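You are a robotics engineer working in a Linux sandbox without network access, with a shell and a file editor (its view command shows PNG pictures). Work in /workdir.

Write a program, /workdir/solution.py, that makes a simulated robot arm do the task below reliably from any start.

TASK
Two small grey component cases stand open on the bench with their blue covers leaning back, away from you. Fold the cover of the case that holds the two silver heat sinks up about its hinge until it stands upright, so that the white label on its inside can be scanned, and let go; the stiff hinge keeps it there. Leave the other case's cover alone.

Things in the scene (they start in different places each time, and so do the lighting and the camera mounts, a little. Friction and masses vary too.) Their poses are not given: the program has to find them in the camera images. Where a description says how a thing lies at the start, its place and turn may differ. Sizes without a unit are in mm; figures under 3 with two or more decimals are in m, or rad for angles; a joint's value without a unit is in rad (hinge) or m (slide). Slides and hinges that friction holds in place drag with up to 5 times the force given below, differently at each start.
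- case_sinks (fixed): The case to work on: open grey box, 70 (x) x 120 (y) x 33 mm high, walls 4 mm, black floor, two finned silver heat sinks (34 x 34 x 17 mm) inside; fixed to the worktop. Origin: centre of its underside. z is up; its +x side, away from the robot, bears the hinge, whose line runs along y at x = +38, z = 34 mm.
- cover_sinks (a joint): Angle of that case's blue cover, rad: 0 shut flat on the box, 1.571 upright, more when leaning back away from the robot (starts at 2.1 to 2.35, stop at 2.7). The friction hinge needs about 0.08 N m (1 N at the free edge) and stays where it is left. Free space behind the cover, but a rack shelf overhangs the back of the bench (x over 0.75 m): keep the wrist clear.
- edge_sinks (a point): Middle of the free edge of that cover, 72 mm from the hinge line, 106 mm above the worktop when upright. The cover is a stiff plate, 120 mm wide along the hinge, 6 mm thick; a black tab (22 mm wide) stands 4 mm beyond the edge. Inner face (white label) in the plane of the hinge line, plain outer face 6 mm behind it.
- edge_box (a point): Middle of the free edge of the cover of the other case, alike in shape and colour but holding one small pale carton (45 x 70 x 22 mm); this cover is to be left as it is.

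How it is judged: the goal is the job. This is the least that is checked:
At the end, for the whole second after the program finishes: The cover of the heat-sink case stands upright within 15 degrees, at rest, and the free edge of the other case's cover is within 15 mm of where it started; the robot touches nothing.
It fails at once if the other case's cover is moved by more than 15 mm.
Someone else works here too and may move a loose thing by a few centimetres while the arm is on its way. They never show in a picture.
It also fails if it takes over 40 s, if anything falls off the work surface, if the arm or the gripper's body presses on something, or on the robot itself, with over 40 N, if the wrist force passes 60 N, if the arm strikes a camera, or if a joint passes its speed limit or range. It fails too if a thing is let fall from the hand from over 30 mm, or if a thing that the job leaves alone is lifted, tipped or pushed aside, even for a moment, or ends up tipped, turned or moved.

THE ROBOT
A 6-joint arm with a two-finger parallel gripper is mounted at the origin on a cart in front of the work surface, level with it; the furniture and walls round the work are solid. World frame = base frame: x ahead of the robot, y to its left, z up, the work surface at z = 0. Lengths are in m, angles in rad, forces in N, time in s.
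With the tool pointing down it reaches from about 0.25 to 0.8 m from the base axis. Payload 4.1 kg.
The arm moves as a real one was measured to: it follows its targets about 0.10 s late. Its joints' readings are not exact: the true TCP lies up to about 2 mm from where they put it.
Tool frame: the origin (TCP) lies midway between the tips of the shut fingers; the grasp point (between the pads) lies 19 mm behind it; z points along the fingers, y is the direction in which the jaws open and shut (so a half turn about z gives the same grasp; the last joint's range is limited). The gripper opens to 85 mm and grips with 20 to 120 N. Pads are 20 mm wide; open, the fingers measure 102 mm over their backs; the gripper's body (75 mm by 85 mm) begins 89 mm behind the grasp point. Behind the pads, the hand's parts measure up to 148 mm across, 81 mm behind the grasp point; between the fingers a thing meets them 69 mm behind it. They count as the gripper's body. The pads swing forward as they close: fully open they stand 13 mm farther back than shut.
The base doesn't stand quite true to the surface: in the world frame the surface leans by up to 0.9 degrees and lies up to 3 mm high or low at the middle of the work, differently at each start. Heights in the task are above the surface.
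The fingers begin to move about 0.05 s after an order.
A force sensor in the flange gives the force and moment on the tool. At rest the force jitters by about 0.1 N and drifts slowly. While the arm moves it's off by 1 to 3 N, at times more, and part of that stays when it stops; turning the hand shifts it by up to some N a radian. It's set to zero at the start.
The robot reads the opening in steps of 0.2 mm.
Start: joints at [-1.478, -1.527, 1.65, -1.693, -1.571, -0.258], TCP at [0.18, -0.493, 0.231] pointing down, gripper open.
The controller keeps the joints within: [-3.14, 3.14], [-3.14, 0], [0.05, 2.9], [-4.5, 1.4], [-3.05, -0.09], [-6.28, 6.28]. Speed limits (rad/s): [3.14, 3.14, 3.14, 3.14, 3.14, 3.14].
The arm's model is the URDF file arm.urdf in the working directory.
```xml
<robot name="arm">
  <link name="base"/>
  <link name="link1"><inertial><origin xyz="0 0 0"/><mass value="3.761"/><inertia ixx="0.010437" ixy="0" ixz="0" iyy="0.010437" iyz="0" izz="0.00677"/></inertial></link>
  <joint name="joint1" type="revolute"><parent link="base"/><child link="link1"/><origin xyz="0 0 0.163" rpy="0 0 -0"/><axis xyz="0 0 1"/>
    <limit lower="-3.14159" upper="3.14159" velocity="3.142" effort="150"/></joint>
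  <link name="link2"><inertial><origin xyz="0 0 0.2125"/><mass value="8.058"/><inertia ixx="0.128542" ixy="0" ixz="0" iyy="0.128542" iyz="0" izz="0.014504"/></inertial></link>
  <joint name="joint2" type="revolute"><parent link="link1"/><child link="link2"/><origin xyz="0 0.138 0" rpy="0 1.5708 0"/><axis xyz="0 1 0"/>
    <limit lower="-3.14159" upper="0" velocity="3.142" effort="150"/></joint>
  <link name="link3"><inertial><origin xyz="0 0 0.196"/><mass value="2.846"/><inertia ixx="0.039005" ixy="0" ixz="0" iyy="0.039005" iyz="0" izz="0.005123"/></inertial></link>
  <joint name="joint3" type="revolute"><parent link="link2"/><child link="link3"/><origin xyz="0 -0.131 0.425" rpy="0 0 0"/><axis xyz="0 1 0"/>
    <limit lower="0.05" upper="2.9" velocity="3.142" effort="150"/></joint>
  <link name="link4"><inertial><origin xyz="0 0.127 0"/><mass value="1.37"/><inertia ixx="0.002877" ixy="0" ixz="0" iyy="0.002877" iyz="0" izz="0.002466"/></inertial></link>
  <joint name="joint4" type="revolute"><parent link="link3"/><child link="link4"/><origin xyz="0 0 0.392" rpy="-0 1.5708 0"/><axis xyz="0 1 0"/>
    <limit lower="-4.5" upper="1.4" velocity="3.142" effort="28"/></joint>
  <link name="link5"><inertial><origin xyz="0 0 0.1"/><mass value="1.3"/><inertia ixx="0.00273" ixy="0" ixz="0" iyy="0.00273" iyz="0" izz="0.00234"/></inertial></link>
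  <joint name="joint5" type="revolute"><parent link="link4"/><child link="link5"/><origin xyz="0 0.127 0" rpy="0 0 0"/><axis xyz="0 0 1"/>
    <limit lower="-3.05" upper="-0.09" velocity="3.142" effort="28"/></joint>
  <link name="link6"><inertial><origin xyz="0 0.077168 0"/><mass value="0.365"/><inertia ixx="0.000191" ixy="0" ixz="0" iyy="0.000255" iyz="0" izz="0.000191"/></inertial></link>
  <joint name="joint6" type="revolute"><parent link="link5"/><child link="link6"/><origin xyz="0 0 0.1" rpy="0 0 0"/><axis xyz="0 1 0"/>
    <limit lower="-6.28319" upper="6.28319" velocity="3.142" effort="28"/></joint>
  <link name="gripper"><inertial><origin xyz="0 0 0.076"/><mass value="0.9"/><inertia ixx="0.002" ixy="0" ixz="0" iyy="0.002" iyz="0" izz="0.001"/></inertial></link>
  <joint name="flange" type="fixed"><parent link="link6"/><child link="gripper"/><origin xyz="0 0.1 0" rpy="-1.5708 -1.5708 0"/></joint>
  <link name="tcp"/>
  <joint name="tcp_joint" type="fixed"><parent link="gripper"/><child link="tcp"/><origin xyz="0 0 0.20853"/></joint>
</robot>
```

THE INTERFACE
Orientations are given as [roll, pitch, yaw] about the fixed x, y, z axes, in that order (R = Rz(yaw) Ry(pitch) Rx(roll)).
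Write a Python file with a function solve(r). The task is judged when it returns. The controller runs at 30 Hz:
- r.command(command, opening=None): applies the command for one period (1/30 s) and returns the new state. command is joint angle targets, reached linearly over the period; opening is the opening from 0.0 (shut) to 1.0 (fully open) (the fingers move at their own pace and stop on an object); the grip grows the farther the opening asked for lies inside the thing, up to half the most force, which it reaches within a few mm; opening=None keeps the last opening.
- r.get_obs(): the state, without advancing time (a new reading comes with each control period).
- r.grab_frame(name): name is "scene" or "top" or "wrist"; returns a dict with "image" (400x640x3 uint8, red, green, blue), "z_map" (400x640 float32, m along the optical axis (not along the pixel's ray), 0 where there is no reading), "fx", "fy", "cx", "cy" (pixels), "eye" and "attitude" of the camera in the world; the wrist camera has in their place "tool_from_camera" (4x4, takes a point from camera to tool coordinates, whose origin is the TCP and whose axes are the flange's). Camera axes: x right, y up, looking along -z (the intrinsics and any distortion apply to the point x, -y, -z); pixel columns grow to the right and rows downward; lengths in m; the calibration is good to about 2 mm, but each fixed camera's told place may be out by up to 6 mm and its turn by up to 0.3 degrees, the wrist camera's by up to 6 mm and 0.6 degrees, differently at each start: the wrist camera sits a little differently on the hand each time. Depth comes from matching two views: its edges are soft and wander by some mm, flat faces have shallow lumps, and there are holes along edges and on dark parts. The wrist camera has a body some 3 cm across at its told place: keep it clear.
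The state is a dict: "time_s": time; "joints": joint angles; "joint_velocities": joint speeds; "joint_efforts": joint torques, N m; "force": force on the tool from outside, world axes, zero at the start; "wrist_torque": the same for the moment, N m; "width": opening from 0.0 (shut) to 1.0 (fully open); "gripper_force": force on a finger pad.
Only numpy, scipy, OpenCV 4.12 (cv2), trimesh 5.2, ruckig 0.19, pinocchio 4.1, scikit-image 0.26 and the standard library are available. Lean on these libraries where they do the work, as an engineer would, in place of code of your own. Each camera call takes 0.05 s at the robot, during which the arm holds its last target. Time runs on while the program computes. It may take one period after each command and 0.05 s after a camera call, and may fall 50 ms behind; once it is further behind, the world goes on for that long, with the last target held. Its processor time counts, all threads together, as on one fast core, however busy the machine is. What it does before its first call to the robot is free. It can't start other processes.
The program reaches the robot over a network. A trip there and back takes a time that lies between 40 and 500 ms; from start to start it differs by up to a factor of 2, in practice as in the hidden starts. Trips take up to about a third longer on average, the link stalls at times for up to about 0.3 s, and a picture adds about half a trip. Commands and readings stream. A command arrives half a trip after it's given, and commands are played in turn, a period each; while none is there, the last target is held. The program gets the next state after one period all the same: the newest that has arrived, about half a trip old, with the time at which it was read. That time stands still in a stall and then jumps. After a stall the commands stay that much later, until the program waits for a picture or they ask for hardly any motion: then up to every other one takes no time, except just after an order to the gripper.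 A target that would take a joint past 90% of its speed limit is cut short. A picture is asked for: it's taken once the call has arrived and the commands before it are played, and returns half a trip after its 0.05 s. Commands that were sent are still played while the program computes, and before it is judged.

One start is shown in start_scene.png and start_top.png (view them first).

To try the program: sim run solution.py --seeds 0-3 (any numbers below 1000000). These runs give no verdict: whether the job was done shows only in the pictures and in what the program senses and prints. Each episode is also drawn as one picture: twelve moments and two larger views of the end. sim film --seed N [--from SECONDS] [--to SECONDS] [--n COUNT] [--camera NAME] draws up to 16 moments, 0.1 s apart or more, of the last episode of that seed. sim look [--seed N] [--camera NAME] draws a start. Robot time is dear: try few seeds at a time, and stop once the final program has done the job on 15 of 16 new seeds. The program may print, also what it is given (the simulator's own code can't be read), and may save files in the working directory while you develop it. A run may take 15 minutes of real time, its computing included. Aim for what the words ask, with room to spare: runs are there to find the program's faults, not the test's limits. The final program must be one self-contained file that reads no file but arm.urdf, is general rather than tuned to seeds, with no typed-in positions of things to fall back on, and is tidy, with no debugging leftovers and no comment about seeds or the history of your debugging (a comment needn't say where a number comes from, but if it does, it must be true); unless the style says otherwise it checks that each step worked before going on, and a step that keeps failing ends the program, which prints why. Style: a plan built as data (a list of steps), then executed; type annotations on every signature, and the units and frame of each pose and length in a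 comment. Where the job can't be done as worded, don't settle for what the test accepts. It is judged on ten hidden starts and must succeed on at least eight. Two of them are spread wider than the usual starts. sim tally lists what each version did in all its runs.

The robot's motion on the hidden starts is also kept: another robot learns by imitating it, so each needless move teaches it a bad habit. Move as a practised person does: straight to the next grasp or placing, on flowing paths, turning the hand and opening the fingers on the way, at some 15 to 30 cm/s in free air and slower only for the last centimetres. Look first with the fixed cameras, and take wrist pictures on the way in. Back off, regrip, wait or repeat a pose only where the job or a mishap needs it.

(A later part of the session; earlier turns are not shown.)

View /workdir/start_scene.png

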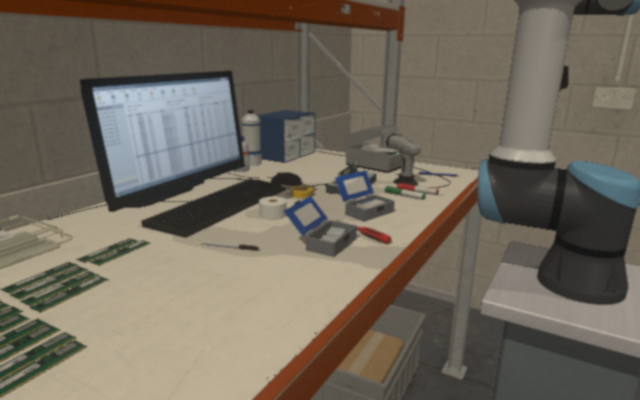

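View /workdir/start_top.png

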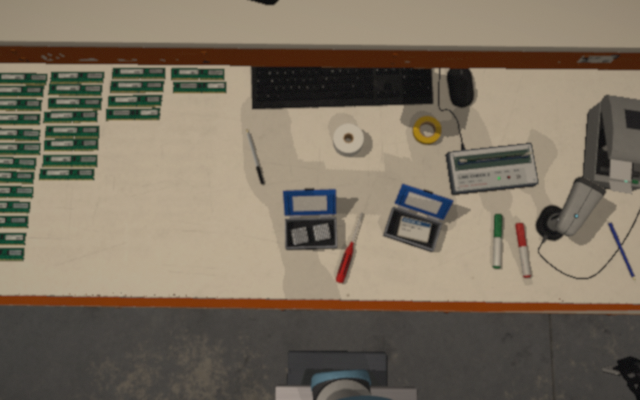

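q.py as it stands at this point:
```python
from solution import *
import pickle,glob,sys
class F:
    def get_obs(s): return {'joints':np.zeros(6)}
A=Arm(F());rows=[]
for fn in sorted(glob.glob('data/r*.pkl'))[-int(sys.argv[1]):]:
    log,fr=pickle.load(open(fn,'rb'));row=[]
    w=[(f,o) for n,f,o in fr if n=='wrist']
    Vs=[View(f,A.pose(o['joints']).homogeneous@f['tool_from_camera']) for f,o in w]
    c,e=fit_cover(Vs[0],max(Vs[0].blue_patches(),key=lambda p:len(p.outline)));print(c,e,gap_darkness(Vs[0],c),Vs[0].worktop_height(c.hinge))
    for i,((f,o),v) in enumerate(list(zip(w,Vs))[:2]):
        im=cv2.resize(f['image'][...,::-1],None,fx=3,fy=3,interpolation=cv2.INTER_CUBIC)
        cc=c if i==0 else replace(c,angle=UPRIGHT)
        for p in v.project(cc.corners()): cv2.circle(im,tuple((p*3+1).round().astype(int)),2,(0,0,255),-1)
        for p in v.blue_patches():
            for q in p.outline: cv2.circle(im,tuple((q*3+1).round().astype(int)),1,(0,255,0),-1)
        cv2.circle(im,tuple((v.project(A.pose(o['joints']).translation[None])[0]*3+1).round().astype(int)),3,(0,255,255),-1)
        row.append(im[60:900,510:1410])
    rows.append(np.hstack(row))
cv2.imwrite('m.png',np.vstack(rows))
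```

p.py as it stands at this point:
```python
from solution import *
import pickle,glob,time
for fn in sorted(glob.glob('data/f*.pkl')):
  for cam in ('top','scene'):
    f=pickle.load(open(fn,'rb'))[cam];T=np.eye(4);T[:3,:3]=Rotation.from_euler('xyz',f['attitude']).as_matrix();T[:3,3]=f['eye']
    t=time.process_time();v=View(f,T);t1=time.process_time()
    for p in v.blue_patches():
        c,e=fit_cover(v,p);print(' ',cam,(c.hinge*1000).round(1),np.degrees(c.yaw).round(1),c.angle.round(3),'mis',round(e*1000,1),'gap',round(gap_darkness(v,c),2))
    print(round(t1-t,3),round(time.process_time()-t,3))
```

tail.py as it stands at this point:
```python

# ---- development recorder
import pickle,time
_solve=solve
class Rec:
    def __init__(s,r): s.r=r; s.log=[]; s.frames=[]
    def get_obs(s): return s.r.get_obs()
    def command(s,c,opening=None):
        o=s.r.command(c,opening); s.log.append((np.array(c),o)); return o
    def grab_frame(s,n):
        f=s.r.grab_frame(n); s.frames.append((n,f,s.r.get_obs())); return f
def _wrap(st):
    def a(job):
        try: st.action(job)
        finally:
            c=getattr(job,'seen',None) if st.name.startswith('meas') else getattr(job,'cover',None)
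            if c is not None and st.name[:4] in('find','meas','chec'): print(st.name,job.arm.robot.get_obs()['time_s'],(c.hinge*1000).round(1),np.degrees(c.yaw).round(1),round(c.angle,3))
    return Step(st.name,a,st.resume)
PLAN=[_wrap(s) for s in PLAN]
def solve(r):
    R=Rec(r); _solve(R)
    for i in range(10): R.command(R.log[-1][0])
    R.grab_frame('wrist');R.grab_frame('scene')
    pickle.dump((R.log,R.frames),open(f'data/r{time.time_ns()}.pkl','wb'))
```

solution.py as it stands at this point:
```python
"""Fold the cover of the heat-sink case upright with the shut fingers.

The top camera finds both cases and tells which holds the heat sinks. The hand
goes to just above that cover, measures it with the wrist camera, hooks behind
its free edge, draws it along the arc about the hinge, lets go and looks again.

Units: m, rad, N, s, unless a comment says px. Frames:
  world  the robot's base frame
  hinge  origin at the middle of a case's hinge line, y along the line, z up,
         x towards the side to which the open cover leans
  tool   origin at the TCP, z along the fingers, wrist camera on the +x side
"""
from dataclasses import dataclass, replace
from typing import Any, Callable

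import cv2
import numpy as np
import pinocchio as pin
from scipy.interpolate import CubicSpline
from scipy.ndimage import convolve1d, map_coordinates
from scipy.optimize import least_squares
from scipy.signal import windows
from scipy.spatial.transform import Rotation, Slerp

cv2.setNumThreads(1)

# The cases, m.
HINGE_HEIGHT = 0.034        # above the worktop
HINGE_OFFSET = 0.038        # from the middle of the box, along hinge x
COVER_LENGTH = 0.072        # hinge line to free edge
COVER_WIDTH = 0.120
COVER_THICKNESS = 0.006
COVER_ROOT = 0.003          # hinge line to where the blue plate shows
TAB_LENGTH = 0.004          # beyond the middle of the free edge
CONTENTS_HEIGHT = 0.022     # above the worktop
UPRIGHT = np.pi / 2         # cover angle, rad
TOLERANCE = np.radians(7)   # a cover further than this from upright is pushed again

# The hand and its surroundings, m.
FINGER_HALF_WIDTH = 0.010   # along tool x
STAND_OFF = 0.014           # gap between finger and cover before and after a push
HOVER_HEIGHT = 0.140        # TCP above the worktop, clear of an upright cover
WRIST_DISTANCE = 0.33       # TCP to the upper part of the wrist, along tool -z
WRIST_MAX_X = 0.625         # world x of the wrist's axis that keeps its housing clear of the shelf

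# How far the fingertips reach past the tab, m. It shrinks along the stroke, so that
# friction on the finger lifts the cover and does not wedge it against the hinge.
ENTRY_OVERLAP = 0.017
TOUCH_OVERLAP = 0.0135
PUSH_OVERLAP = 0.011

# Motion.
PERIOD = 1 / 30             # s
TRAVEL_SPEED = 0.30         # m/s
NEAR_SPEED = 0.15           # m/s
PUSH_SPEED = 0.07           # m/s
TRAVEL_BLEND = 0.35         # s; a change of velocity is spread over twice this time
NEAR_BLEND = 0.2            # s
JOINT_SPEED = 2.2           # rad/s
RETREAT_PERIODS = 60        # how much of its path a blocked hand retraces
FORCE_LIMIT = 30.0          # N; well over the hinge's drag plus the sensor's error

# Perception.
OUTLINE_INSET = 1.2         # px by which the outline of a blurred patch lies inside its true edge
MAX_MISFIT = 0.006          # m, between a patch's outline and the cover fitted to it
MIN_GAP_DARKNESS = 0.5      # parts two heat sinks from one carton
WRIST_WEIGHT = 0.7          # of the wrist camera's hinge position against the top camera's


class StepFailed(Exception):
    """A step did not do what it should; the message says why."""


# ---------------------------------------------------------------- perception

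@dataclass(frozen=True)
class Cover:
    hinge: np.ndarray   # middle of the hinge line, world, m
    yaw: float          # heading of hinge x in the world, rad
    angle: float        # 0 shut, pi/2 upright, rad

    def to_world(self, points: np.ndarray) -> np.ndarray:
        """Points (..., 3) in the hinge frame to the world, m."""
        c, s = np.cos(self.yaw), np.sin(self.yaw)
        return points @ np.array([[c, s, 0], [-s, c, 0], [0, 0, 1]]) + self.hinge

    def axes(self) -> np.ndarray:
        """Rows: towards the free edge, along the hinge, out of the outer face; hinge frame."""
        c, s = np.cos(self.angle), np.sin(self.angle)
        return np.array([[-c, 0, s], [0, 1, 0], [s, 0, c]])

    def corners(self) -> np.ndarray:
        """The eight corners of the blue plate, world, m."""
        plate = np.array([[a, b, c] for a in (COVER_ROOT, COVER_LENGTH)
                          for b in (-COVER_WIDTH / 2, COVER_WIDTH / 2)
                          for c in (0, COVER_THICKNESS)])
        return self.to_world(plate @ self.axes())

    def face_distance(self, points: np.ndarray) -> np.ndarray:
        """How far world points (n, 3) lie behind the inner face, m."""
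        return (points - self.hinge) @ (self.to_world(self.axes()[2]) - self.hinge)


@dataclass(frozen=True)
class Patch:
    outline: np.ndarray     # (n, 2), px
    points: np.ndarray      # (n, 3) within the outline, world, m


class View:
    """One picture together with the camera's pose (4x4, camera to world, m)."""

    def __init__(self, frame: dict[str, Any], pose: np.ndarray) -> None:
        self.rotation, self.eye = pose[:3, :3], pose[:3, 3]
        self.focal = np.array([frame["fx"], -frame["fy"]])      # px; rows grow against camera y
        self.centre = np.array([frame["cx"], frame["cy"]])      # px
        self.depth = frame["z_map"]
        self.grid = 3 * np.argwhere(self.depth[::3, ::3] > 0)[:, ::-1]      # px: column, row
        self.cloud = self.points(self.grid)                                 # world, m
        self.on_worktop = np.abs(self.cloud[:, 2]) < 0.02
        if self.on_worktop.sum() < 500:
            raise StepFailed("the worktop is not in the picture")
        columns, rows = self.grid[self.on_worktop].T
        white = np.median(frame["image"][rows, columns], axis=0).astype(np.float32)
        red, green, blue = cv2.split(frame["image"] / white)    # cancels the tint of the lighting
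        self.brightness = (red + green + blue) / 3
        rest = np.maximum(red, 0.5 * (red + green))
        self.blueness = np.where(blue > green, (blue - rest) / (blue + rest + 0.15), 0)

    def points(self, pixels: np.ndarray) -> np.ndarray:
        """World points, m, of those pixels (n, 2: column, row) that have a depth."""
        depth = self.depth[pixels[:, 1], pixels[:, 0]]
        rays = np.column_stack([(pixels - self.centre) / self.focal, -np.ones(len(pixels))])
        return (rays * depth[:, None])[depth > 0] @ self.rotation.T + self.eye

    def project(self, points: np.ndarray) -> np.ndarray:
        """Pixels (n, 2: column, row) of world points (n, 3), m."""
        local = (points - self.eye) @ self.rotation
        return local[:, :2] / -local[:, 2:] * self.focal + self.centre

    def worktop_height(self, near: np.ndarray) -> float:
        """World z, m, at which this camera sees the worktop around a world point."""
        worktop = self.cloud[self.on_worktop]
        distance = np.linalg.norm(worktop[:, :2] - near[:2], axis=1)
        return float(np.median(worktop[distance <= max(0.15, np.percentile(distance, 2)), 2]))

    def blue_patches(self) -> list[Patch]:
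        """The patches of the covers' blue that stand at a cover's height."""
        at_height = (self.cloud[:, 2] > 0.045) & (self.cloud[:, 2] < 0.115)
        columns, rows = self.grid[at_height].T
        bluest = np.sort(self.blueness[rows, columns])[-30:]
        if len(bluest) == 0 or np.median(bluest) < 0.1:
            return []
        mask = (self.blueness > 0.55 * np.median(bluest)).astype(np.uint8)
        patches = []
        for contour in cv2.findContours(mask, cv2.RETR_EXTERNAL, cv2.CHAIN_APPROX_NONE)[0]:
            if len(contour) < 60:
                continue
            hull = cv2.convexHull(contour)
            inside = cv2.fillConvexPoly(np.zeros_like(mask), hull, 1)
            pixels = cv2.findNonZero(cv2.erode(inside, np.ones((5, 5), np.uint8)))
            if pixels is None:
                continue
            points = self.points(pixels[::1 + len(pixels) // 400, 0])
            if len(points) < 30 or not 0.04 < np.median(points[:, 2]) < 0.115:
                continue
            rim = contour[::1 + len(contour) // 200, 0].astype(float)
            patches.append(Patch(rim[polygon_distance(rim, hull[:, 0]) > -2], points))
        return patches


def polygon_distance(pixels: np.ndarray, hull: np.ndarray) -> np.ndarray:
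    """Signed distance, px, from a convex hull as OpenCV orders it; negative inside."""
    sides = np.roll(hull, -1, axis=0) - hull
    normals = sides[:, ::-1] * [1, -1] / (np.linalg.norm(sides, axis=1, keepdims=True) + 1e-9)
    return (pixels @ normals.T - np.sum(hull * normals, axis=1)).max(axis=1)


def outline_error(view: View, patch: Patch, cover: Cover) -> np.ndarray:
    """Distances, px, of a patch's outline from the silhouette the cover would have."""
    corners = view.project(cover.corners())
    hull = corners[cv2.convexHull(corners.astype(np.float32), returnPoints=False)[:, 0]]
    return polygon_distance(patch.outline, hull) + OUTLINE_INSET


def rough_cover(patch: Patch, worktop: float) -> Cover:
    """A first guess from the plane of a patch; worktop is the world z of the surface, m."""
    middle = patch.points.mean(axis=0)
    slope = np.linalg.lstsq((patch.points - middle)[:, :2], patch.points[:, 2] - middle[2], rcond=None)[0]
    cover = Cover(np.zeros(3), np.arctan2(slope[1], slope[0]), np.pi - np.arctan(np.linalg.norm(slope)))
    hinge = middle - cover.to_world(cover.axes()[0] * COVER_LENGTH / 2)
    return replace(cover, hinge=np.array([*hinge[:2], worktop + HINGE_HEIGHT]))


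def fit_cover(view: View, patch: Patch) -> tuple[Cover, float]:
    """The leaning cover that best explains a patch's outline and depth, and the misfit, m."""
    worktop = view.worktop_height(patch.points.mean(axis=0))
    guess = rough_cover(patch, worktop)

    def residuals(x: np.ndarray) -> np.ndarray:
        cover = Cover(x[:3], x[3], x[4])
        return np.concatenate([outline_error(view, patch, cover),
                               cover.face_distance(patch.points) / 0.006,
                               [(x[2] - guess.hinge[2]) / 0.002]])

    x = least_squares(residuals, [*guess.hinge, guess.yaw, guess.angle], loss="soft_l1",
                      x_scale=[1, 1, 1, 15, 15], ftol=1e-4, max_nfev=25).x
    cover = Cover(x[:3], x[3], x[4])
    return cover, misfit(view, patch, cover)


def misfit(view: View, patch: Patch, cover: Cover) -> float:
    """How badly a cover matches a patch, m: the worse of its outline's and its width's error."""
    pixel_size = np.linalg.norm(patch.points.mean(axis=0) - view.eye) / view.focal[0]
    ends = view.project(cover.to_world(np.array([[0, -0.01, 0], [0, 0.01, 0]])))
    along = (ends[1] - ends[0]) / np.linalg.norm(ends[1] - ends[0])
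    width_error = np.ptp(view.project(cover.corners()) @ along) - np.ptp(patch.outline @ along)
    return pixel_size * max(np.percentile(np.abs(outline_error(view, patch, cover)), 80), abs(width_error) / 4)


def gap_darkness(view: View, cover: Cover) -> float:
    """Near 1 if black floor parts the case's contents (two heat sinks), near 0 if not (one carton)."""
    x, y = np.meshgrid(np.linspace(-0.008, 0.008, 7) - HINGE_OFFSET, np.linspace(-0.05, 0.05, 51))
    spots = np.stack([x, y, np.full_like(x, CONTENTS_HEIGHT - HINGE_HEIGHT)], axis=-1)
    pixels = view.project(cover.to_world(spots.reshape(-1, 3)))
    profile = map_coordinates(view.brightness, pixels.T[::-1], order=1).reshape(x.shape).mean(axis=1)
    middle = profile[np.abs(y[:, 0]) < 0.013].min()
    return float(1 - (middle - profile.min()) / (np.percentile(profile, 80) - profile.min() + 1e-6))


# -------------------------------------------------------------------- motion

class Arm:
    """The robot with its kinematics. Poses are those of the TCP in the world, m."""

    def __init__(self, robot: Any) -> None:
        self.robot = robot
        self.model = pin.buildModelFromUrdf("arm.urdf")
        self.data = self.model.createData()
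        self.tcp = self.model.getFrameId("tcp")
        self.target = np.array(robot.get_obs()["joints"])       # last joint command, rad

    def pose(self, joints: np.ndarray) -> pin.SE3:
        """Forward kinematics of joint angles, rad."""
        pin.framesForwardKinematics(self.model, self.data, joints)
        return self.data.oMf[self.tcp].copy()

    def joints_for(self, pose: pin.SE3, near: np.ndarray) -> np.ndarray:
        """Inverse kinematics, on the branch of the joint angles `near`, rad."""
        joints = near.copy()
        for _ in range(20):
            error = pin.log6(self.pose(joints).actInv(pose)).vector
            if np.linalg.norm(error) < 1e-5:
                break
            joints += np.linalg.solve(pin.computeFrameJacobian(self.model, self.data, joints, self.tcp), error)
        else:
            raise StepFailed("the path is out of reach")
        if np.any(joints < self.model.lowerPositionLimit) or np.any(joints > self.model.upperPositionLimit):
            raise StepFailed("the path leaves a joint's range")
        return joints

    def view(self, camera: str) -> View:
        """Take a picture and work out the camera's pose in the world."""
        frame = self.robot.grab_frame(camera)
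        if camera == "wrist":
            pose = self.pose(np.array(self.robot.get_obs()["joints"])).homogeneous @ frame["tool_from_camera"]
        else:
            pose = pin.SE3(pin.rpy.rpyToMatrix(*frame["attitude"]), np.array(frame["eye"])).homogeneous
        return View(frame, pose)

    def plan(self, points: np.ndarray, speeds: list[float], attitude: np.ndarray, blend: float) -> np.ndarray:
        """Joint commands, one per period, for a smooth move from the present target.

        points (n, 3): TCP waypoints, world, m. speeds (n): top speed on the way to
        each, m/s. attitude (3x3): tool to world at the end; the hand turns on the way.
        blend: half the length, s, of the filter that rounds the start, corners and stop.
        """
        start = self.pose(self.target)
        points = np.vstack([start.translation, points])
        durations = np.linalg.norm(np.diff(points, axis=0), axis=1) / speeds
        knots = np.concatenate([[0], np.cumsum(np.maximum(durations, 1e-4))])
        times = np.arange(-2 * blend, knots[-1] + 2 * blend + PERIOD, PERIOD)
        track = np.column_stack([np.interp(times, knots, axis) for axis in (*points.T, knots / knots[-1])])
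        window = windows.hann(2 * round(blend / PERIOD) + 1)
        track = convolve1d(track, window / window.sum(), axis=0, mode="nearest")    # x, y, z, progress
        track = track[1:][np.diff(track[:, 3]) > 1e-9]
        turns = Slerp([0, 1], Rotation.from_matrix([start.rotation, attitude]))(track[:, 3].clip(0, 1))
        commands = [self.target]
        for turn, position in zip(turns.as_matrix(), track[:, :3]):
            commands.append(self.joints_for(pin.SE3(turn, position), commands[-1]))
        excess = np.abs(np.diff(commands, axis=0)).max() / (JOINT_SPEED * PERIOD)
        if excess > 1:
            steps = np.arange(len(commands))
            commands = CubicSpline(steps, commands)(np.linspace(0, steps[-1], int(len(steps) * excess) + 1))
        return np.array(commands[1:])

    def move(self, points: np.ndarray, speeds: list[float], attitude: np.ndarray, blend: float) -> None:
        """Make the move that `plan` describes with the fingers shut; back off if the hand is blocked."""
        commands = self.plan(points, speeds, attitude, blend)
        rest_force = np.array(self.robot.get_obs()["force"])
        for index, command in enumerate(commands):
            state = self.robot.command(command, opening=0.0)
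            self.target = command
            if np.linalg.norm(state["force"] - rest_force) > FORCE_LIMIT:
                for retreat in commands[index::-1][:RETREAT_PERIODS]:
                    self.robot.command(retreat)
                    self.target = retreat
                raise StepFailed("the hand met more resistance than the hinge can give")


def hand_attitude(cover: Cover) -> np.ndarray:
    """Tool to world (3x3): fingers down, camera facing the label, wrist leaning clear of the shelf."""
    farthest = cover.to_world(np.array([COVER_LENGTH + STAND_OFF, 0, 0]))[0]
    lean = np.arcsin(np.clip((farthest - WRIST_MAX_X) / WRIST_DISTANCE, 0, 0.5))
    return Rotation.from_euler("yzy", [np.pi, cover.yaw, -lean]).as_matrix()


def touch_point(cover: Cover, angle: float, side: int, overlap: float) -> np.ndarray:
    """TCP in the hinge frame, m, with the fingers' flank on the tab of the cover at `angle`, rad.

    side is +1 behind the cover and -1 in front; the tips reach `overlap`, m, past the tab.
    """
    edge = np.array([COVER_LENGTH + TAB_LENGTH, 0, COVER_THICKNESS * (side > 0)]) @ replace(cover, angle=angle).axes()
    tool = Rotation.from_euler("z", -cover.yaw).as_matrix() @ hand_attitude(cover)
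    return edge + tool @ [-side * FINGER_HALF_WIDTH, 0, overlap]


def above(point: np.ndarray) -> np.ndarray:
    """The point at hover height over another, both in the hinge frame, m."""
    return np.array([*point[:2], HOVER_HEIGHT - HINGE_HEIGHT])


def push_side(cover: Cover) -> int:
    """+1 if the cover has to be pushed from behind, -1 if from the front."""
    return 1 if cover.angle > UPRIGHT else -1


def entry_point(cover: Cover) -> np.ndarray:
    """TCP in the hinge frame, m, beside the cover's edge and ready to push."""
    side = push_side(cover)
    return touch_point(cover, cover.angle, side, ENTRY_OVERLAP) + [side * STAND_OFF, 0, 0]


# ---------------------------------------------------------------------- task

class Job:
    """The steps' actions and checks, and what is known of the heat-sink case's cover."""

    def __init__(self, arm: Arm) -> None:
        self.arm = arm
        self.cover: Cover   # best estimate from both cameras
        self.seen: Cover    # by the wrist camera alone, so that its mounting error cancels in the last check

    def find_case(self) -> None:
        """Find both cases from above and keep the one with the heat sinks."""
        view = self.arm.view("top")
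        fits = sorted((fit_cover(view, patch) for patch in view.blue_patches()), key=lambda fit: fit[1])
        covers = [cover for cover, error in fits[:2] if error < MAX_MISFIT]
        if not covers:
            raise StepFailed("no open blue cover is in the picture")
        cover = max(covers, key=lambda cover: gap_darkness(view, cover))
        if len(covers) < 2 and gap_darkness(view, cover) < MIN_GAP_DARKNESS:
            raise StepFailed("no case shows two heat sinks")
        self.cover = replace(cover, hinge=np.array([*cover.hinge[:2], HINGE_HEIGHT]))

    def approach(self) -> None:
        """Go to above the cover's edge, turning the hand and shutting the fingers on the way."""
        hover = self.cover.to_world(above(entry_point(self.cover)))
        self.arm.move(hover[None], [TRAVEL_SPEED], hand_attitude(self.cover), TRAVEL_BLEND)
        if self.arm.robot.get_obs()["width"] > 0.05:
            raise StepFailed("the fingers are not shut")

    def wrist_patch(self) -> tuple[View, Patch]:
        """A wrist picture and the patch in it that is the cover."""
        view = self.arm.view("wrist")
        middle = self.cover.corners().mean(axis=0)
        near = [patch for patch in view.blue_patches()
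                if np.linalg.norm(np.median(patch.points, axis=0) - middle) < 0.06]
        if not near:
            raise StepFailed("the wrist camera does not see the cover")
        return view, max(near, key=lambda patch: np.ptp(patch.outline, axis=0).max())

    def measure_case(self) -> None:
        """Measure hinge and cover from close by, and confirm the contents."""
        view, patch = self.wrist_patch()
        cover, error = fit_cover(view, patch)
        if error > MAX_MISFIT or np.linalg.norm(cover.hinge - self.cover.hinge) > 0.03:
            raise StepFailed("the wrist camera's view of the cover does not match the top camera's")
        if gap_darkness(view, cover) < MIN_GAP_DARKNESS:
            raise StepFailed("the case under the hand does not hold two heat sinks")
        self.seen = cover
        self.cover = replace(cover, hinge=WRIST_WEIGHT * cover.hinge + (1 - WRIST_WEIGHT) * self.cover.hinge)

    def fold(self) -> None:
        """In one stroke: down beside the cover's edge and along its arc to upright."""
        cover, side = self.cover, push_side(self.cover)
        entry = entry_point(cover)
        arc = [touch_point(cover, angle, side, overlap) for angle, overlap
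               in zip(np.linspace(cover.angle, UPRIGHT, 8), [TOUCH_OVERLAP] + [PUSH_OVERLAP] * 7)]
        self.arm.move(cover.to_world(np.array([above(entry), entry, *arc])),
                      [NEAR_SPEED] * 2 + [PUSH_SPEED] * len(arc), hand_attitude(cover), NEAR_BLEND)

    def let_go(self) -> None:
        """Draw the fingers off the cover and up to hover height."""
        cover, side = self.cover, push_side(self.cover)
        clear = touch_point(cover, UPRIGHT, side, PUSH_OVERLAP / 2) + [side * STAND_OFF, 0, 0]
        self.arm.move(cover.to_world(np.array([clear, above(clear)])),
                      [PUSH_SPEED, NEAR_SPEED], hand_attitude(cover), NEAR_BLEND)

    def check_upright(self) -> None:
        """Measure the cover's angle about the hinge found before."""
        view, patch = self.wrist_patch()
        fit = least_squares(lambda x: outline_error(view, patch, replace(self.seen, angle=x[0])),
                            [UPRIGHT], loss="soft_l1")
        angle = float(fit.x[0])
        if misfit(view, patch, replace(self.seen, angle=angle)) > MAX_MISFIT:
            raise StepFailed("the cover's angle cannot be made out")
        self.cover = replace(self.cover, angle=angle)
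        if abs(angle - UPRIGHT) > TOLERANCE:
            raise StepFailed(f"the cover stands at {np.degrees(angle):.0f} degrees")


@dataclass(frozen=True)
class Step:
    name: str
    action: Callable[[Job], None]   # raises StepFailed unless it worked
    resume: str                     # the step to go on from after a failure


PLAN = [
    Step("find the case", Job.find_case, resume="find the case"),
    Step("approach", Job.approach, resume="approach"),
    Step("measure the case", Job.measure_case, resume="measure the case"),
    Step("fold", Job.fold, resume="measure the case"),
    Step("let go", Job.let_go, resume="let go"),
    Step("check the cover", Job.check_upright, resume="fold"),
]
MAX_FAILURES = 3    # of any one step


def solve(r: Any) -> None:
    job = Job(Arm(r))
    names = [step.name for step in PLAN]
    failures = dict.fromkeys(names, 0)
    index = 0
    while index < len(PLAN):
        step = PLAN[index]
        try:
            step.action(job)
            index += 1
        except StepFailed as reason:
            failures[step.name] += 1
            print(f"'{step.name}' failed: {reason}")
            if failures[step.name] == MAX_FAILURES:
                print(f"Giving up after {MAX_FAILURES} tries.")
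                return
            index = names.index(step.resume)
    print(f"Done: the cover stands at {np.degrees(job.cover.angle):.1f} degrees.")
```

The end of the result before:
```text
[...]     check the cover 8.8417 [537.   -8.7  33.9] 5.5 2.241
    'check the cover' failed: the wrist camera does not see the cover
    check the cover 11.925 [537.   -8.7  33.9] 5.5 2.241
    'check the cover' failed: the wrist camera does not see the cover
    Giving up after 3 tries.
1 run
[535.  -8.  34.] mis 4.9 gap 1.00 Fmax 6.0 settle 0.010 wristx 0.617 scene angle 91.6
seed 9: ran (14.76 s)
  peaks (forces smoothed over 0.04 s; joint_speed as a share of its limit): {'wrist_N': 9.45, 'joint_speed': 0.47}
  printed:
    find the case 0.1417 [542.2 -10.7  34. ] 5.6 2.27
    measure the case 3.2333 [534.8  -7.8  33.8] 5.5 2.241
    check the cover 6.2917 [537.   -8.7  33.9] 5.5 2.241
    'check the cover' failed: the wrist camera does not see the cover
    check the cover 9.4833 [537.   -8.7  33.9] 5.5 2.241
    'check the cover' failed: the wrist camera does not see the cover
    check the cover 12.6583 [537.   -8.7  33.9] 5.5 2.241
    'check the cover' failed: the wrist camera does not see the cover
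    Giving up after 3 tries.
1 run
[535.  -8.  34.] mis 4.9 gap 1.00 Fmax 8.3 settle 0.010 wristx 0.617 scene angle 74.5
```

```bash
cd /workdir; cat > q.py <<'E'
from solution import *
import pickle,glob,sys
class F:
    def get_obs(s): return {'joints':np.zeros(6)}
A=Arm(F());rows=[]
for k in sys.argv[1:]:
    log,fr=pickle.load(open(sorted(glob.glob('data/r*.pkl'))[int(k)],'rb'))
    for n,f,o in fr[1:3]:
        v=View(f,A.pose(o['joints']).homogeneous@f['tool_from_camera'])
        im=f['image'][...,::-1].copy()
        for p in v.blue_patches():
            for q in p.outline: im[int(q[1]),int(q[0])]=(0,255,0)
        h=cv2.applyColorMap(np.clip(v.blueness/.9*255,0,255).astype('u1'),cv2.COLORMAP_TURBO)
        rows.append(np.hstack([im,h]))
cv2.imwrite('m.png',np.vstack(rows))
E
python3 q.py -2 -1
```

View /workdir/m.png

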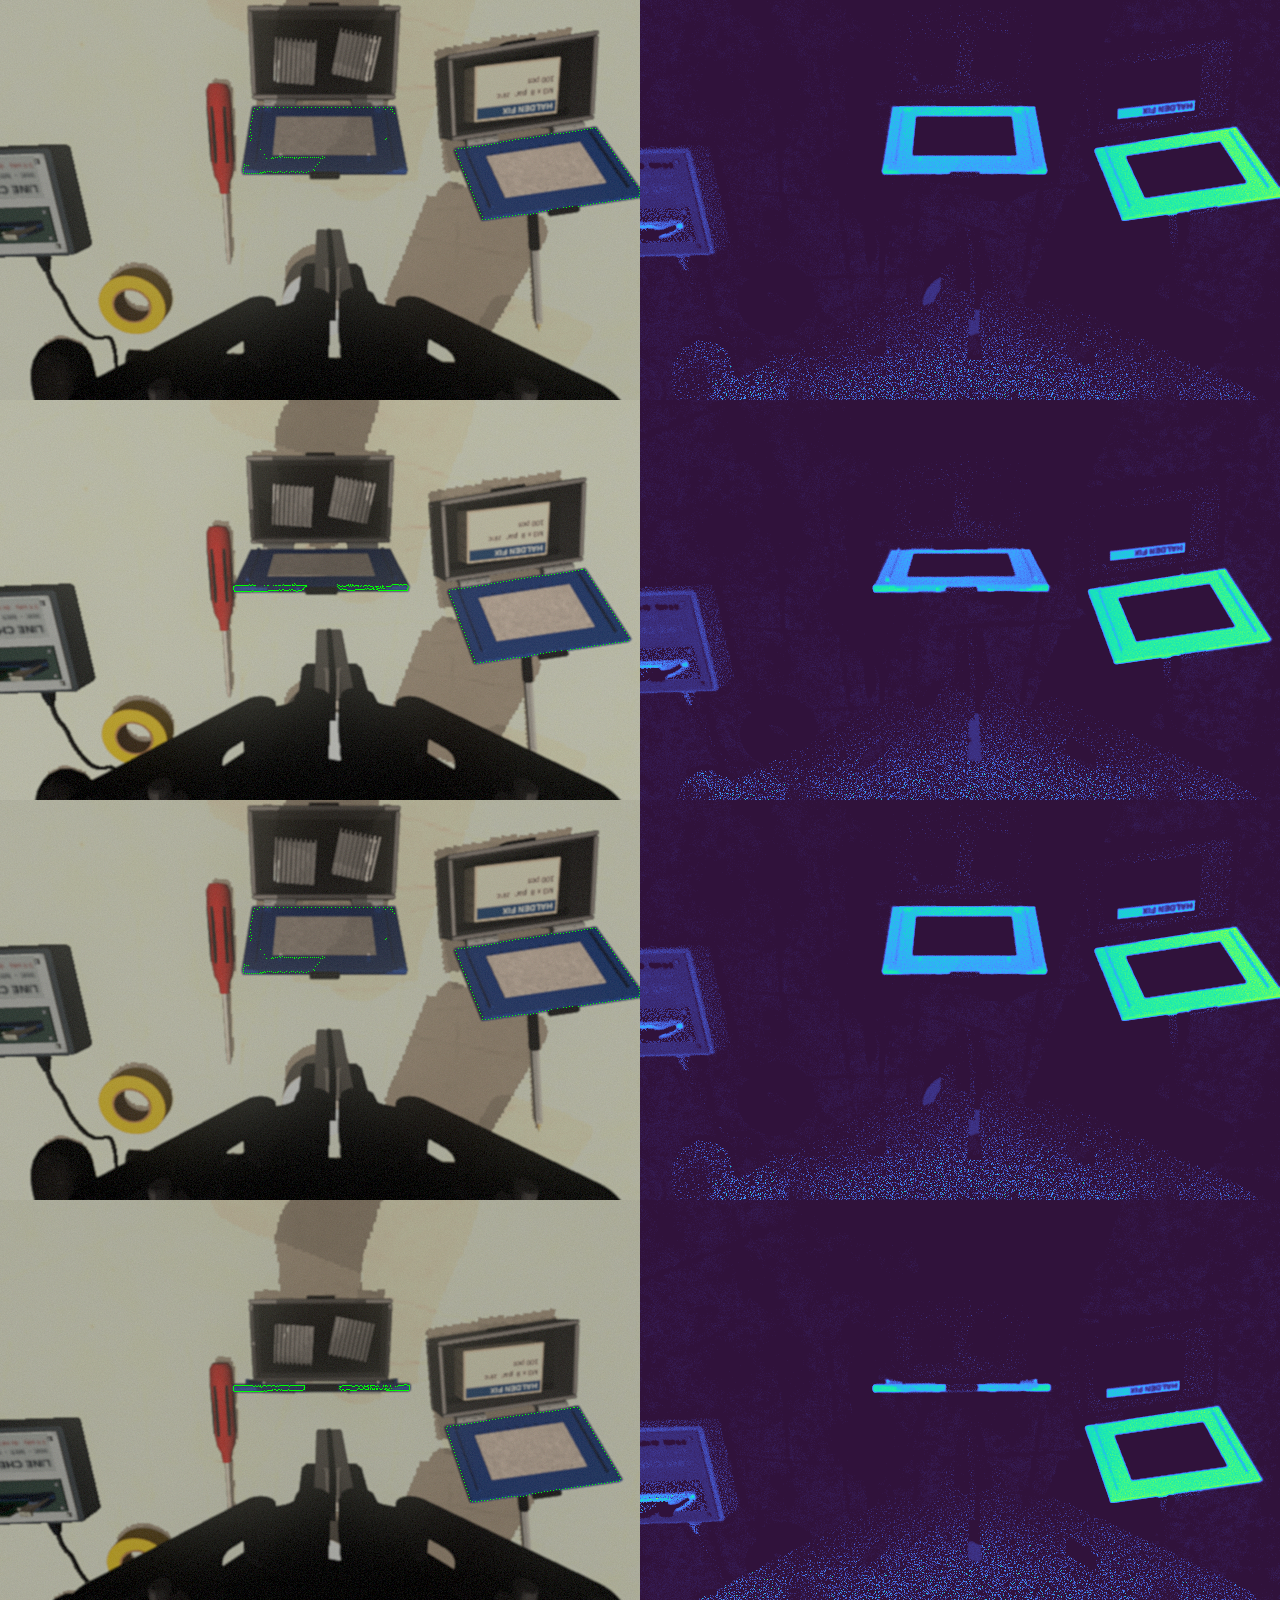

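```bash
cd /workdir; python3 - <<'E'
s=open('solution.py').read()
def rep(a,b):
    global s
    assert a in s,a
    s=s.replace(a,b)
def cut(a,b,new):
    global s
    i=s.index(a); j=s.index(b,i); s=s[:i]+new+s[j:]
cut("        self.grid = 3 *","    def points(",'''        grid = 4 * np.argwhere(self.depth[::4, ::4] > 0)[:, ::-1]       # px: column, row
        cloud = self.points(grid)
        on_worktop = np.abs(cloud[:, 2]) < 0.02
        if on_worktop.sum() < 300:
            raise StepFailed("the worktop is not in the picture")
        self.worktop = cloud[on_worktop]        # (n, 3), world, m
        columns, rows = grid[on_worktop].T
        white = np.median(frame["image"][rows, columns], axis=0).astype(np.float32)
        balanced = frame["image"] / white       # the worktop's colour cancels the tint of the lighting
        red, green, blue = cv2.split(cv2.GaussianBlur(balanced, (3, 3), 0.6))
        self.brightness = (red + green + blue) / 3
        rest = np.maximum(red, 0.5 * (red + green))
        self.blueness = np.where(blue > green, (blue - rest) / (blue + rest + 0.25), 0)

''')
cut("    def worktop_height(","def polygon_distance",'''    def sample(self, channel: np.ndarray, points: np.ndarray) -> np.ndarray:
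        """Values of an image channel where world points (..., 3), m, appear."""
        pixels = self.project(points.reshape(-1, 3))
        return map_coordinates(channel, pixels.T[::-1], order=1).reshape(points.shape[:-1])

    def pixel_size(self, point: np.ndarray) -> float:
        """Width of a pixel at a world point, m."""
        return float(np.linalg.norm(point - self.eye) / self.focal[0])

    def worktop_height(self, near: np.ndarray) -> float:
        """World z, m, at which this camera sees the worktop around a world point."""
        distance = np.linalg.norm(self.worktop[:, :2] - near[:2], axis=1)
        return float(np.median(self.worktop[distance <= max(0.15, np.percentile(distance, 2)), 2]))

    def hull_mask(self, pixels: np.ndarray) -> np.ndarray:
        """An image that is 1 within the convex hull of some pixels (n, 2)."""
        return cv2.fillConvexPoly(np.zeros(self.depth.shape, np.uint8), cv2.convexHull(pixels.astype(np.int32)), 1)

    def points_within(self, outline: np.ndarray) -> np.ndarray:
        """A few hundred world points, m, from well inside an outline (n, 2), px."""
        pixels = np.argwhere(cv2.erode(self.hull_mask(outline), np.ones((5, 5), np.uint8)))[:, ::-1]
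        return self.points(pixels[::1 + len(pixels) // 400])

    def raised_blue_things(self) -> list[np.ndarray]:
        """World points (n, 3), m, of each blue thing that stands at a cover's height."""
        pixels = np.argwhere((self.blueness > MIN_BLUENESS) & (self.depth > 0))[:, ::-1]
        height = self.points(pixels)[:, 2]
        columns, rows = pixels[(height > 0.05) & (height < 0.125)].T
        mask = np.zeros(self.depth.shape, np.uint8)
        mask[rows, columns] = 1
        mask = cv2.morphologyEx(mask, cv2.MORPH_CLOSE, np.ones((5, 5), np.uint8))
        things = [self.points_within(outline) for outline in outlines(mask) if len(outline) > 50]
        return [points for points in things if len(points) > 50]

    def patch_near(self, cover: Cover) -> Patch:
        """The blue patch around where a cover is expected, cut out at a level that suits its own light."""
        margin = SEARCH_MARGIN / self.pixel_size(cover.hinge)
        ring = margin * np.array([[np.cos(a), np.sin(a)] for a in np.arange(8) * np.pi / 4])
        region = self.hull_mask((self.project(cover.corners())[:, None] + ring).reshape(-1, 2)) > 0
        level = np.percentile(self.blueness[region], 91) if region.any() else 0
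        if level < MIN_BLUENESS:
            raise StepFailed("no blue cover shows where one is expected")
        outline = max(outlines(region & (self.blueness > 0.55 * level)), key=len)
        points = self.points_within(outline)
        if len(points) < 30:
            raise StepFailed("too little of the cover shows")
        rim = outline[::1 + len(outline) // 200].astype(float)
        return Patch(rim[polygon_distance(rim, cv2.convexHull(outline)[:, 0]) > -2], points)


def outlines(mask: np.ndarray) -> list[np.ndarray]:
    """Outer outlines (n, 2), px, of the blobs in a mask."""
    return [c[:, 0] for c in cv2.findContours(mask.astype(np.uint8), cv2.RETR_EXTERNAL, cv2.CHAIN_APPROX_NONE)[0]]


''')
cut("def rough_cover","def gap_darkness",'''def rough_cover(view: View, points: np.ndarray) -> Cover:
    """A first guess from the slope of world points (n, 3), m, on the upper part of a cover."""
    middle = points.mean(axis=0)
    slope = np.linalg.lstsq((points - middle)[:, :2], points[:, 2] - middle[2], rcond=None)[0]
    angle = np.clip(np.pi - np.arctan(np.linalg.norm(slope)), 2.0, 2.5)
    cover = Cover(np.zeros(3), np.arctan2(slope[1], slope[0]), angle)
    rise = middle[2] - view.worktop_height(middle) - HINGE_HEIGHT
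    return replace(cover, hinge=middle - cover.to_world(cover.axes()[0] * rise / np.sin(angle)))


def fit_cover(view: View, guess: Cover) -> Cover:
    """The leaning cover that best explains the outline and depth of the blue patch near a guess."""
    patch = view.patch_near(guess)
    hinge_z = view.worktop_height(guess.hinge) + HINGE_HEIGHT

    def residuals(x: np.ndarray) -> np.ndarray:
        cover = Cover(x[:3], x[3], x[4])
        return np.concatenate([outline_error(view, patch, cover),
                               cover.face_distance(patch.points) / 0.006,
                               [(x[2] - hinge_z) / 0.002]])

    x = least_squares(residuals, [*guess.hinge, guess.yaw, guess.angle], loss="soft_l1",
                      x_scale=[1, 1, 1, 15, 15], ftol=1e-4, max_nfev=25).x
    cover = Cover(x[:3], x[3], x[4])
    misfit = np.percentile(np.abs(outline_error(view, patch, cover)), 80) * view.pixel_size(cover.hinge)
    if misfit > MAX_MISFIT or abs(x[2] - hinge_z) > 0.02 or not 1.2 < cover.angle < 2.8:
        raise StepFailed("the blue patch does not have the shape of an open cover")
    return cover


def edge_angle(view: View, cover: Cover) -> float:
    """The angle, rad, of a roughly upright cover whose hinge is known.

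    Follows the arc of the free edge from behind to where the picture turns blue.
    """
    angles = np.arange(2.5, 1.0, -0.005)
    spots = np.array([[COVER_LENGTH, side * y, COVER_THICKNESS]
                      for side in (-1, 1) for y in np.linspace(0.028, 0.052, 9)])   # clear of tab and fingers
    arcs = cover.to_world(np.array([spots @ replace(cover, angle=angle).axes() for angle in angles]))
    profile = np.median(view.sample(view.blueness, arcs), axis=1)
    first = np.argmax(profile > 0.6 * profile.max())
    if profile.max() < MIN_BLUENESS or first == 0:
        raise StepFailed("the cover's free edge does not show")
    return float(angles[first])


''')
cut("    pixels = view.project(cover.to_world(spots","    middle = profile","    profile = view.sample(view.brightness, cover.to_world(spots)).mean(axis=1)\n")
cut("        fits = sorted(","        if not covers",'''        covers = []
        for points in view.raised_blue_things():
            with suppress(StepFailed):      # some other blue thing
                covers.append(fit_cover(view, fit_cover(view, rough_cover(view, points))))
''')
cut("    def wrist_patch","    def measure_case","")
cut("        view, patch = self.wrist_patch()\n        cover, error","            raise",'''        view = self.arm.view("wrist")
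        cover = fit_cover(view, self.cover)
        if np.linalg.norm(cover.hinge - self.cover.hinge) > 0.03:
''')
cut("    def check_upright","@dataclass(frozen=True)\nclass Step",'''    def measure_angle(self) -> None:
        """Measure the cover's angle about the hinge found before."""
        self.cover = replace(self.cover, angle=edge_angle(self.arm.view("wrist"), self.seen))

    def check_upright(self) -> None:
        if abs(self.cover.angle - UPRIGHT) > TOLERANCE:
            raise StepFailed(f"the cover stands at {np.degrees(self.cover.angle):.0f} degrees")


''')
rep('''    Step("check the cover",''','''    Step("measure the angle", Job.measure_angle, resume="measure the angle"),
    Step("check the cover",''')
rep("from dataclasses","from contextlib import suppress\nfrom dataclasses")
rep("OUTLINE_INSET = ","MIN_BLUENESS = 0.07         # least that a cover shows, even in haze and shade\nSEARCH_MARGIN = 0.02        # m, around where a cover is expected\nOUTLINE_INSET = ")
rep("MAX_MISFIT = 0.006","MAX_MISFIT = 0.004")
rep("TOLERANCE = np.radians(7) ","TOLERANCE = np.radians(8) ")
open('solution.py','w').write(s)
E
sed -i "s/st.name.startswith('meas')/st.name=='measure the case'/; s/st.name\[:4\] in('find','meas','chec')/st.name[:4] in('find','meas')/" tail.py
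cat > p.py <<'E'
from solution import *
import pickle,glob,time,sys
class F:
    def get_obs(s): return {'joints':np.zeros(6)}
A=Arm(F())
def fx(f): return View(f,pin.SE3(pin.rpy.rpyToMatrix(*f['attitude']),np.array(f['eye'])).homogeneous)
def d(v,c):
    p=v.patch_near(c);m=np.percentile(abs(outline_error(v,p,c)),80)*v.pixel_size(c.hinge)*1000
    return f'{(c.hinge*1000).round()} {np.degrees(c.yaw):.0f} {c.angle:.2f} mis{m:.1f} gap{gap_darkness(v,c):.2f}'
for fn in sorted(glob.glob('data/r*.pkl'))[-int(sys.argv[1]):]:
    log,fr=pickle.load(open(fn,'rb'));t=time.process_time();v=fx(fr[0][1]);cs=[]
    for p in v.raised_blue_things():
        try: cs.append(fit_cover(v,fit_cover(v,rough_cover(v,p))))
        except StepFailed as e: print('  rej',p.mean(0).round(2),e)
    t=time.process_time()-t
    cs.sort(key=lambda c:-gap_darkness(v,c));print('top',' | '.join(d(v,c) for c in cs),f'{t:.3f}s')
    W=[View(f,A.pose(o['joints']).homogeneous@f['tool_from_camera']) for n,f,o in fr if n=='wrist']
    c=fit_cover(W[0],cs[0]);out='   wrist '+d(W[0],c)+' edge0 %.2f'%edge_angle(W[0],c)+' final '+str([round(float(np.degrees(edge_angle(w,c))),1) for w in W[1:]])
    s=fx(fr[-1][1])
    try:
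        p=s.patch_near(replace(c,angle=UPRIGHT))
        x=least_squares(lambda x:np.r_[outline_error(s,p,Cover(x[:3],c.yaw,x[3])),(x[:3]-c.hinge)/.008],[*c.hinge,UPRIGHT],loss='soft_l1').x
        out+=f' scene {np.degrees(x[3]):.1f}'
    except StepFailed: pass
    P=np.array([A.pose(q).translation for q,o in log])
    out+=f' zmin {P[:,2].min():.3f} wristx {max((A.pose(q)*pin.SE3(np.eye(3),np.array([0,0,-.33]))).translation[0] for q,o in log):.3f}'
    print(out)
E
python3 p.py 99
```

```text
top [ 535. -106.   27.] 46 2.17 mis1.2 gap1.00 | [459. 194.  29.] -5 2.23 mis1.1 gap0.09 0.044s
   wrist [ 545. -114.   34.] 45 2.15 mis0.7 gap1.00 edge0 2.14 final [92.0, 92.0] scene 96.0 zmin 0.073 wristx 0.590
top [512. 229.  44.] -17 2.20 mis1.1 gap1.00 | [ 474. -166.   38.] -29 2.34 mis0.9 gap0.06 0.037s
   wrist [514. 231.  33.] -16 2.19 mis0.8 gap1.00 edge0 2.18 final [93.7, 93.7] scene 96.3 zmin 0.071 wristx 0.583
top [497. -82.  28.] 11 2.31 mis1.0 gap1.00 | [488. 132.  29.] -25 2.14 mis0.9 gap0.06 0.033s
   wrist [498. -78.  31.] 11 2.28 mis0.8 gap0.96 edge0 2.27 final [89.7, 89.7] scene 90.9 zmin 0.065 wristx 0.574
top [ 550. -204.   31.] -23 2.16 mis1.5 gap0.95 | [487. 124.  35.] -34 2.30 mis1.1 gap0.05 0.033s
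   wrist [ 550. -201.   25.] -24 2.15 mis0.7 gap0.97 edge0 2.13 final [86.5, 86.5] scene 87.7 zmin 0.068 wristx 0.609
top [488. 154.  40.] -11 2.13 mis1.1 gap0.97 | [ 582. -137.   39.] -1 2.16 mis1.3 gap0.09 0.032s
   wrist [491. 159.  38.] -11 2.11 mis0.6 gap1.00 edge0 2.10 final [90.0, 90.0] scene 89.8 zmin 0.078 wristx 0.556
top [547. 180.  29.] 4 2.32 mis1.1 gap1.00 | [ 480. -152.   34.] -5 2.25 mis1.2 gap0.05 0.035s
   wrist [551. 179.  30.] 5 2.31 mis0.7 gap1.00 edge0 2.29 final [87.7, 87.7] scene 89.9 zmin 0.063 wristx 0.620
top [ 579. -101.   30.] -6 2.11 mis1.1 gap1.00 | [520. 204.  38.] 22 2.21 mis1.2 gap0.06 0.045s
   wrist [ 578. -103.   33.] -5 2.09 mis0.9 gap1.00 edge0 2.08 final [90.8, 90.8] scene 91.7 zmin 0.077 wristx 0.606
top [504. 122.  38.] -12 2.11 mis1.2 gap0.98 | [ 524. -201.   37.] -14 2.17 mis1.3 gap0.06 0.048s
   wrist [508. 125.  32.] -11 2.10 mis0.9 gap0.92 edge0 2.09 final [90.2, 90.2] scene 92.9 zmin 0.075 wristx 0.573
top [ 550. -204.   31.] -23 2.16 mis1.5 gap0.95 | [487. 124.  35.] -34 2.30 mis1.1 gap0.05 0.033s
   wrist [ 550. -201.   25.] -24 2.15 mis0.8 gap0.97 edge0 2.13 final [85.7, 85.7] scene 86.7 zmin 0.074 wristx 0.611
top [547. 180.  29.] 4 2.32 mis1.1 gap1.00 | [ 480. -152.   34.] -5 2.25 mis1.2 gap0.05 0.042s
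   wrist [551. 179.  30.] 5 2.31 mis0.8 gap0.99 edge0 2.29 final [86.8, 86.8] scene 89.4 zmin 0.069 wristx 0.622
top [542. -11.  34.] 6 2.27 mis1.2 gap1.00 | [553. 161.  32.] 14 2.34 mis1.1 gap0.06 0.040s
   wrist [534. -10.  34.] 6 2.29 mis0.8 gap1.00 edge0 2.28 final [105.1, 91.1, 90.8, 91.1] scene 93.6 zmin 0.075 wristx 0.617
top [542. -11.  34.] 6 2.27 mis1.2 gap1.00 | [553. 161.  32.] 14 2.34 mis1.1 gap0.06 0.047s
   wrist [534. -10.  34.] 6 2.29 mis0.8 gap1.00 edge0 2.28 final [77.3, 77.6, 77.6, 77.6] scene 78.1 zmin 0.075 wristx 0.617
```

```bash
cd /workdir; python3 - <<'E'
s=open('solution.py').read()
a='''        mask = np.zeros(self.depth.shape, np.uint8)
        mask[rows, columns] = 1
'''
assert a in s
s=s.replace(a,'''        if len(rows) == 0:
            return []
        blueness = self.blueness[rows, columns]
        mask = np.zeros(self.depth.shape, np.uint8)
        mask[rows, columns] = blueness > 0.35 * np.percentile(blueness, 95)
''')
open('solution.py','w').write(s)
E
for d in 0.016 -0.016; do cat solution.py > inj.py; cat >> inj.py <<E

_n=[0]
def _fold(job):
    _n[0]+=1
    if _n[0]==1:
        global UPRIGHT
        UPRIGHT+=$d/0.072; Job.fold(job); Job.let_go(job); UPRIGHT=np.pi/2; _n.append(1)
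    else: Job.fold(job)
def _let(job):
    if _n[0]>1: Job.let_go(job)
PLAN[3]=replace(PLAN[3],action=_fold);PLAN[4]=replace(PLAN[4],action=_let)
E
cat tail.py >> inj.py; sim run inj.py --seeds 9 | grep -v drawn; done;  cat solution.py tail.py > dev.py; sim run dev.py --seeds 10-15 | grep -E 'seed.*ran|peaks|Done|fail|Giv'; python3 p.py 8
```

```text
seed 9: ran (10.31 s)
  peaks (forces smoothed over 0.04 s; joint_speed as a share of its limit): {'wrist_N': 6.88, 'joint_speed': 0.47}
  printed:
    find the case 0.1417 [542.1 -10.9  34. ] 5.7 2.273
    measure the case 3.2333 [534.1  -9.7  33.6] 5.9 2.292
    measure the angle 5.9417 [536.5 -10.1  33.7] 5.9 1.82
    'check the cover' failed: the cover stands at 104 degrees
    measure the angle 8.175 [536.5 -10.1  33.7] 5.9 1.575
    Done: the cover stands at 90.2 degrees.
1 run
seed 9: ran (10.98 s)
  peaks (forces smoothed over 0.04 s; joint_speed as a share of its limit): {'wrist_N': 8.35, 'joint_speed': 0.47}
  printed:
    find the case 0.1417 [542.1 -10.9  34. ] 5.7 2.273
    measure the case 3.2333 [534.1  -9.7  33.6] 5.9 2.292
    measure the angle 6.3583 [536.5 -10.1  33.7] 5.9 1.345
    'check the cover' failed: the cover stands at 77 degrees
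    measure the angle 8.875 [536.5 -10.1  33.7] 5.9 1.565
    Done: the cover stands at 89.7 degrees.
1 run
seed 10: ran (8.72 s, 0.05 s of it while the program computed)
  peaks (forces smoothed over 0.04 s; joint_speed as a share of its limit): {'wrist_N': 10.94, 'joint_speed': 0.48}
    Done: the cover stands at 91.1 degrees.
seed 11: ran (8.38 s)
  peaks (forces smoothed over 0.04 s; joint_speed as a share of its limit): {'wrist_N': 5.8, 'joint_speed': 0.54}
    Done: the cover stands at 90.5 degrees.
seed 12: ran (8.11 s)
  peaks (forces smoothed over 0.04 s; joint_speed as a share of its limit): {'wrist_N': 4.57, 'joint_speed': 0.48}
    Done: the cover stands at 87.9 degrees.
seed 13: ran (7.72 s)
  peaks (forces smoothed over 0.04 s; joint_speed as a share of its limit): {'wrist_N': 2.54, 'joint_speed': 0.62}
    Done: the cover stands at 88.5 degrees.
seed 14: ran (7.71 s)
  peaks (forces smoothed over 0.04 s; joint_speed as a share of its limit): {'wrist_N': 6.11, 'joint_speed': 0.5}
    Done: the cover stands at 89.7 degrees.
seed 15: ran (8.62 s, 0.05 s of it while the program computed)
  peaks (forces smoothed over 0.04 s; joint_speed as a share of its limit): {'wrist_N': 4.28, 'joint_speed': 0.5}
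    Done: the cover stands at 88.2 degrees.
top [542. -11.  34.] 6 2.27 mis1.2 gap1.00 | [553. 161.  32.] 14 2.34 mis1.1 gap0.06 0.045s
   wrist [534. -10.  34.] 6 2.29 mis0.7 gap1.00 edge0 2.27 final [104.3, 90.2, 90.5] scene 94.2 zmin 0.072 wristx 0.617
top [542. -11.  34.] 6 2.27 mis1.2 gap1.00 | [553. 161.  32.] 14 2.34 mis1.1 gap0.06 0.033s
   wrist [534. -10.  34.] 6 2.29 mis0.7 gap1.00 edge0 2.27 final [77.1, 89.7, 89.4] scene 93.0 zmin 0.072 wristx 0.617
top [ 580. -121.   35.] -2 2.31 mis1.2 gap1.00 | [485. 146.  33.] -9 2.29 mis1.3 gap0.07 0.031s
   wrist [ 579. -126.   39.] -1 2.29 mis0.9 gap0.99 edge0 2.28 final [87.9, 87.9] scene 90.7 zmin 0.077 wristx 0.620
top [518. 224.  25.] -33 2.14 mis1.0 gap1.00 | [ 481. -141.   28.] -28 2.20 mis1.0 gap0.34 0.030s
   wrist [533. 226.  26.] -32 2.12 mis0.8 gap0.98 edge0 2.11 final [90.5, 90.5] scene 92.5 zmin 0.076 wristx 0.587
top [ 564. -219.   38.] -29 2.34 mis1.1 gap0.98 | [559. 186.  38.] -20 2.38 mis1.0 gap0.07 0.041s
   wrist [ 564. -218.   35.] -29 2.29 mis0.7 gap0.97 edge0 2.27 final [88.5, 88.5] scene 89.8 zmin 0.074 wristx 0.622
top [572.  83.  35.] -12 2.35 mis1.0 gap0.99 | [ 492. -162.   35.] 12 2.20 mis1.2 gap0.07 0.042s
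   wrist [577.  76.  31.] -12 2.29 mis0.6 gap1.00 edge0 2.27 final [91.1, 91.1] scene 92.9 zmin 0.072 wristx 0.623
top [473. -71.  36.] 7 2.32 mis1.0 gap1.00 | [545. 124.  36.] -9 2.22 mis0.9 gap0.06 0.031s
   wrist [478. -76.  34.] 7 2.30 mis1.1 gap0.94 edge0 2.29 final [89.7, 89.7] scene 93.0 zmin 0.072 wristx 0.554
top [538. 106.  29.] -14 2.33 mis0.9 gap1.00 | [ 485. -170.   25.] -21 2.22 mis1.0 gap0.05 0.031s
   wrist [539.  98.  34.] -13 2.28 mis0.7 gap1.00 edge0 2.27 final [88.2, 88.2] scene 89.5 zmin 0.073 wristx 0.616
```

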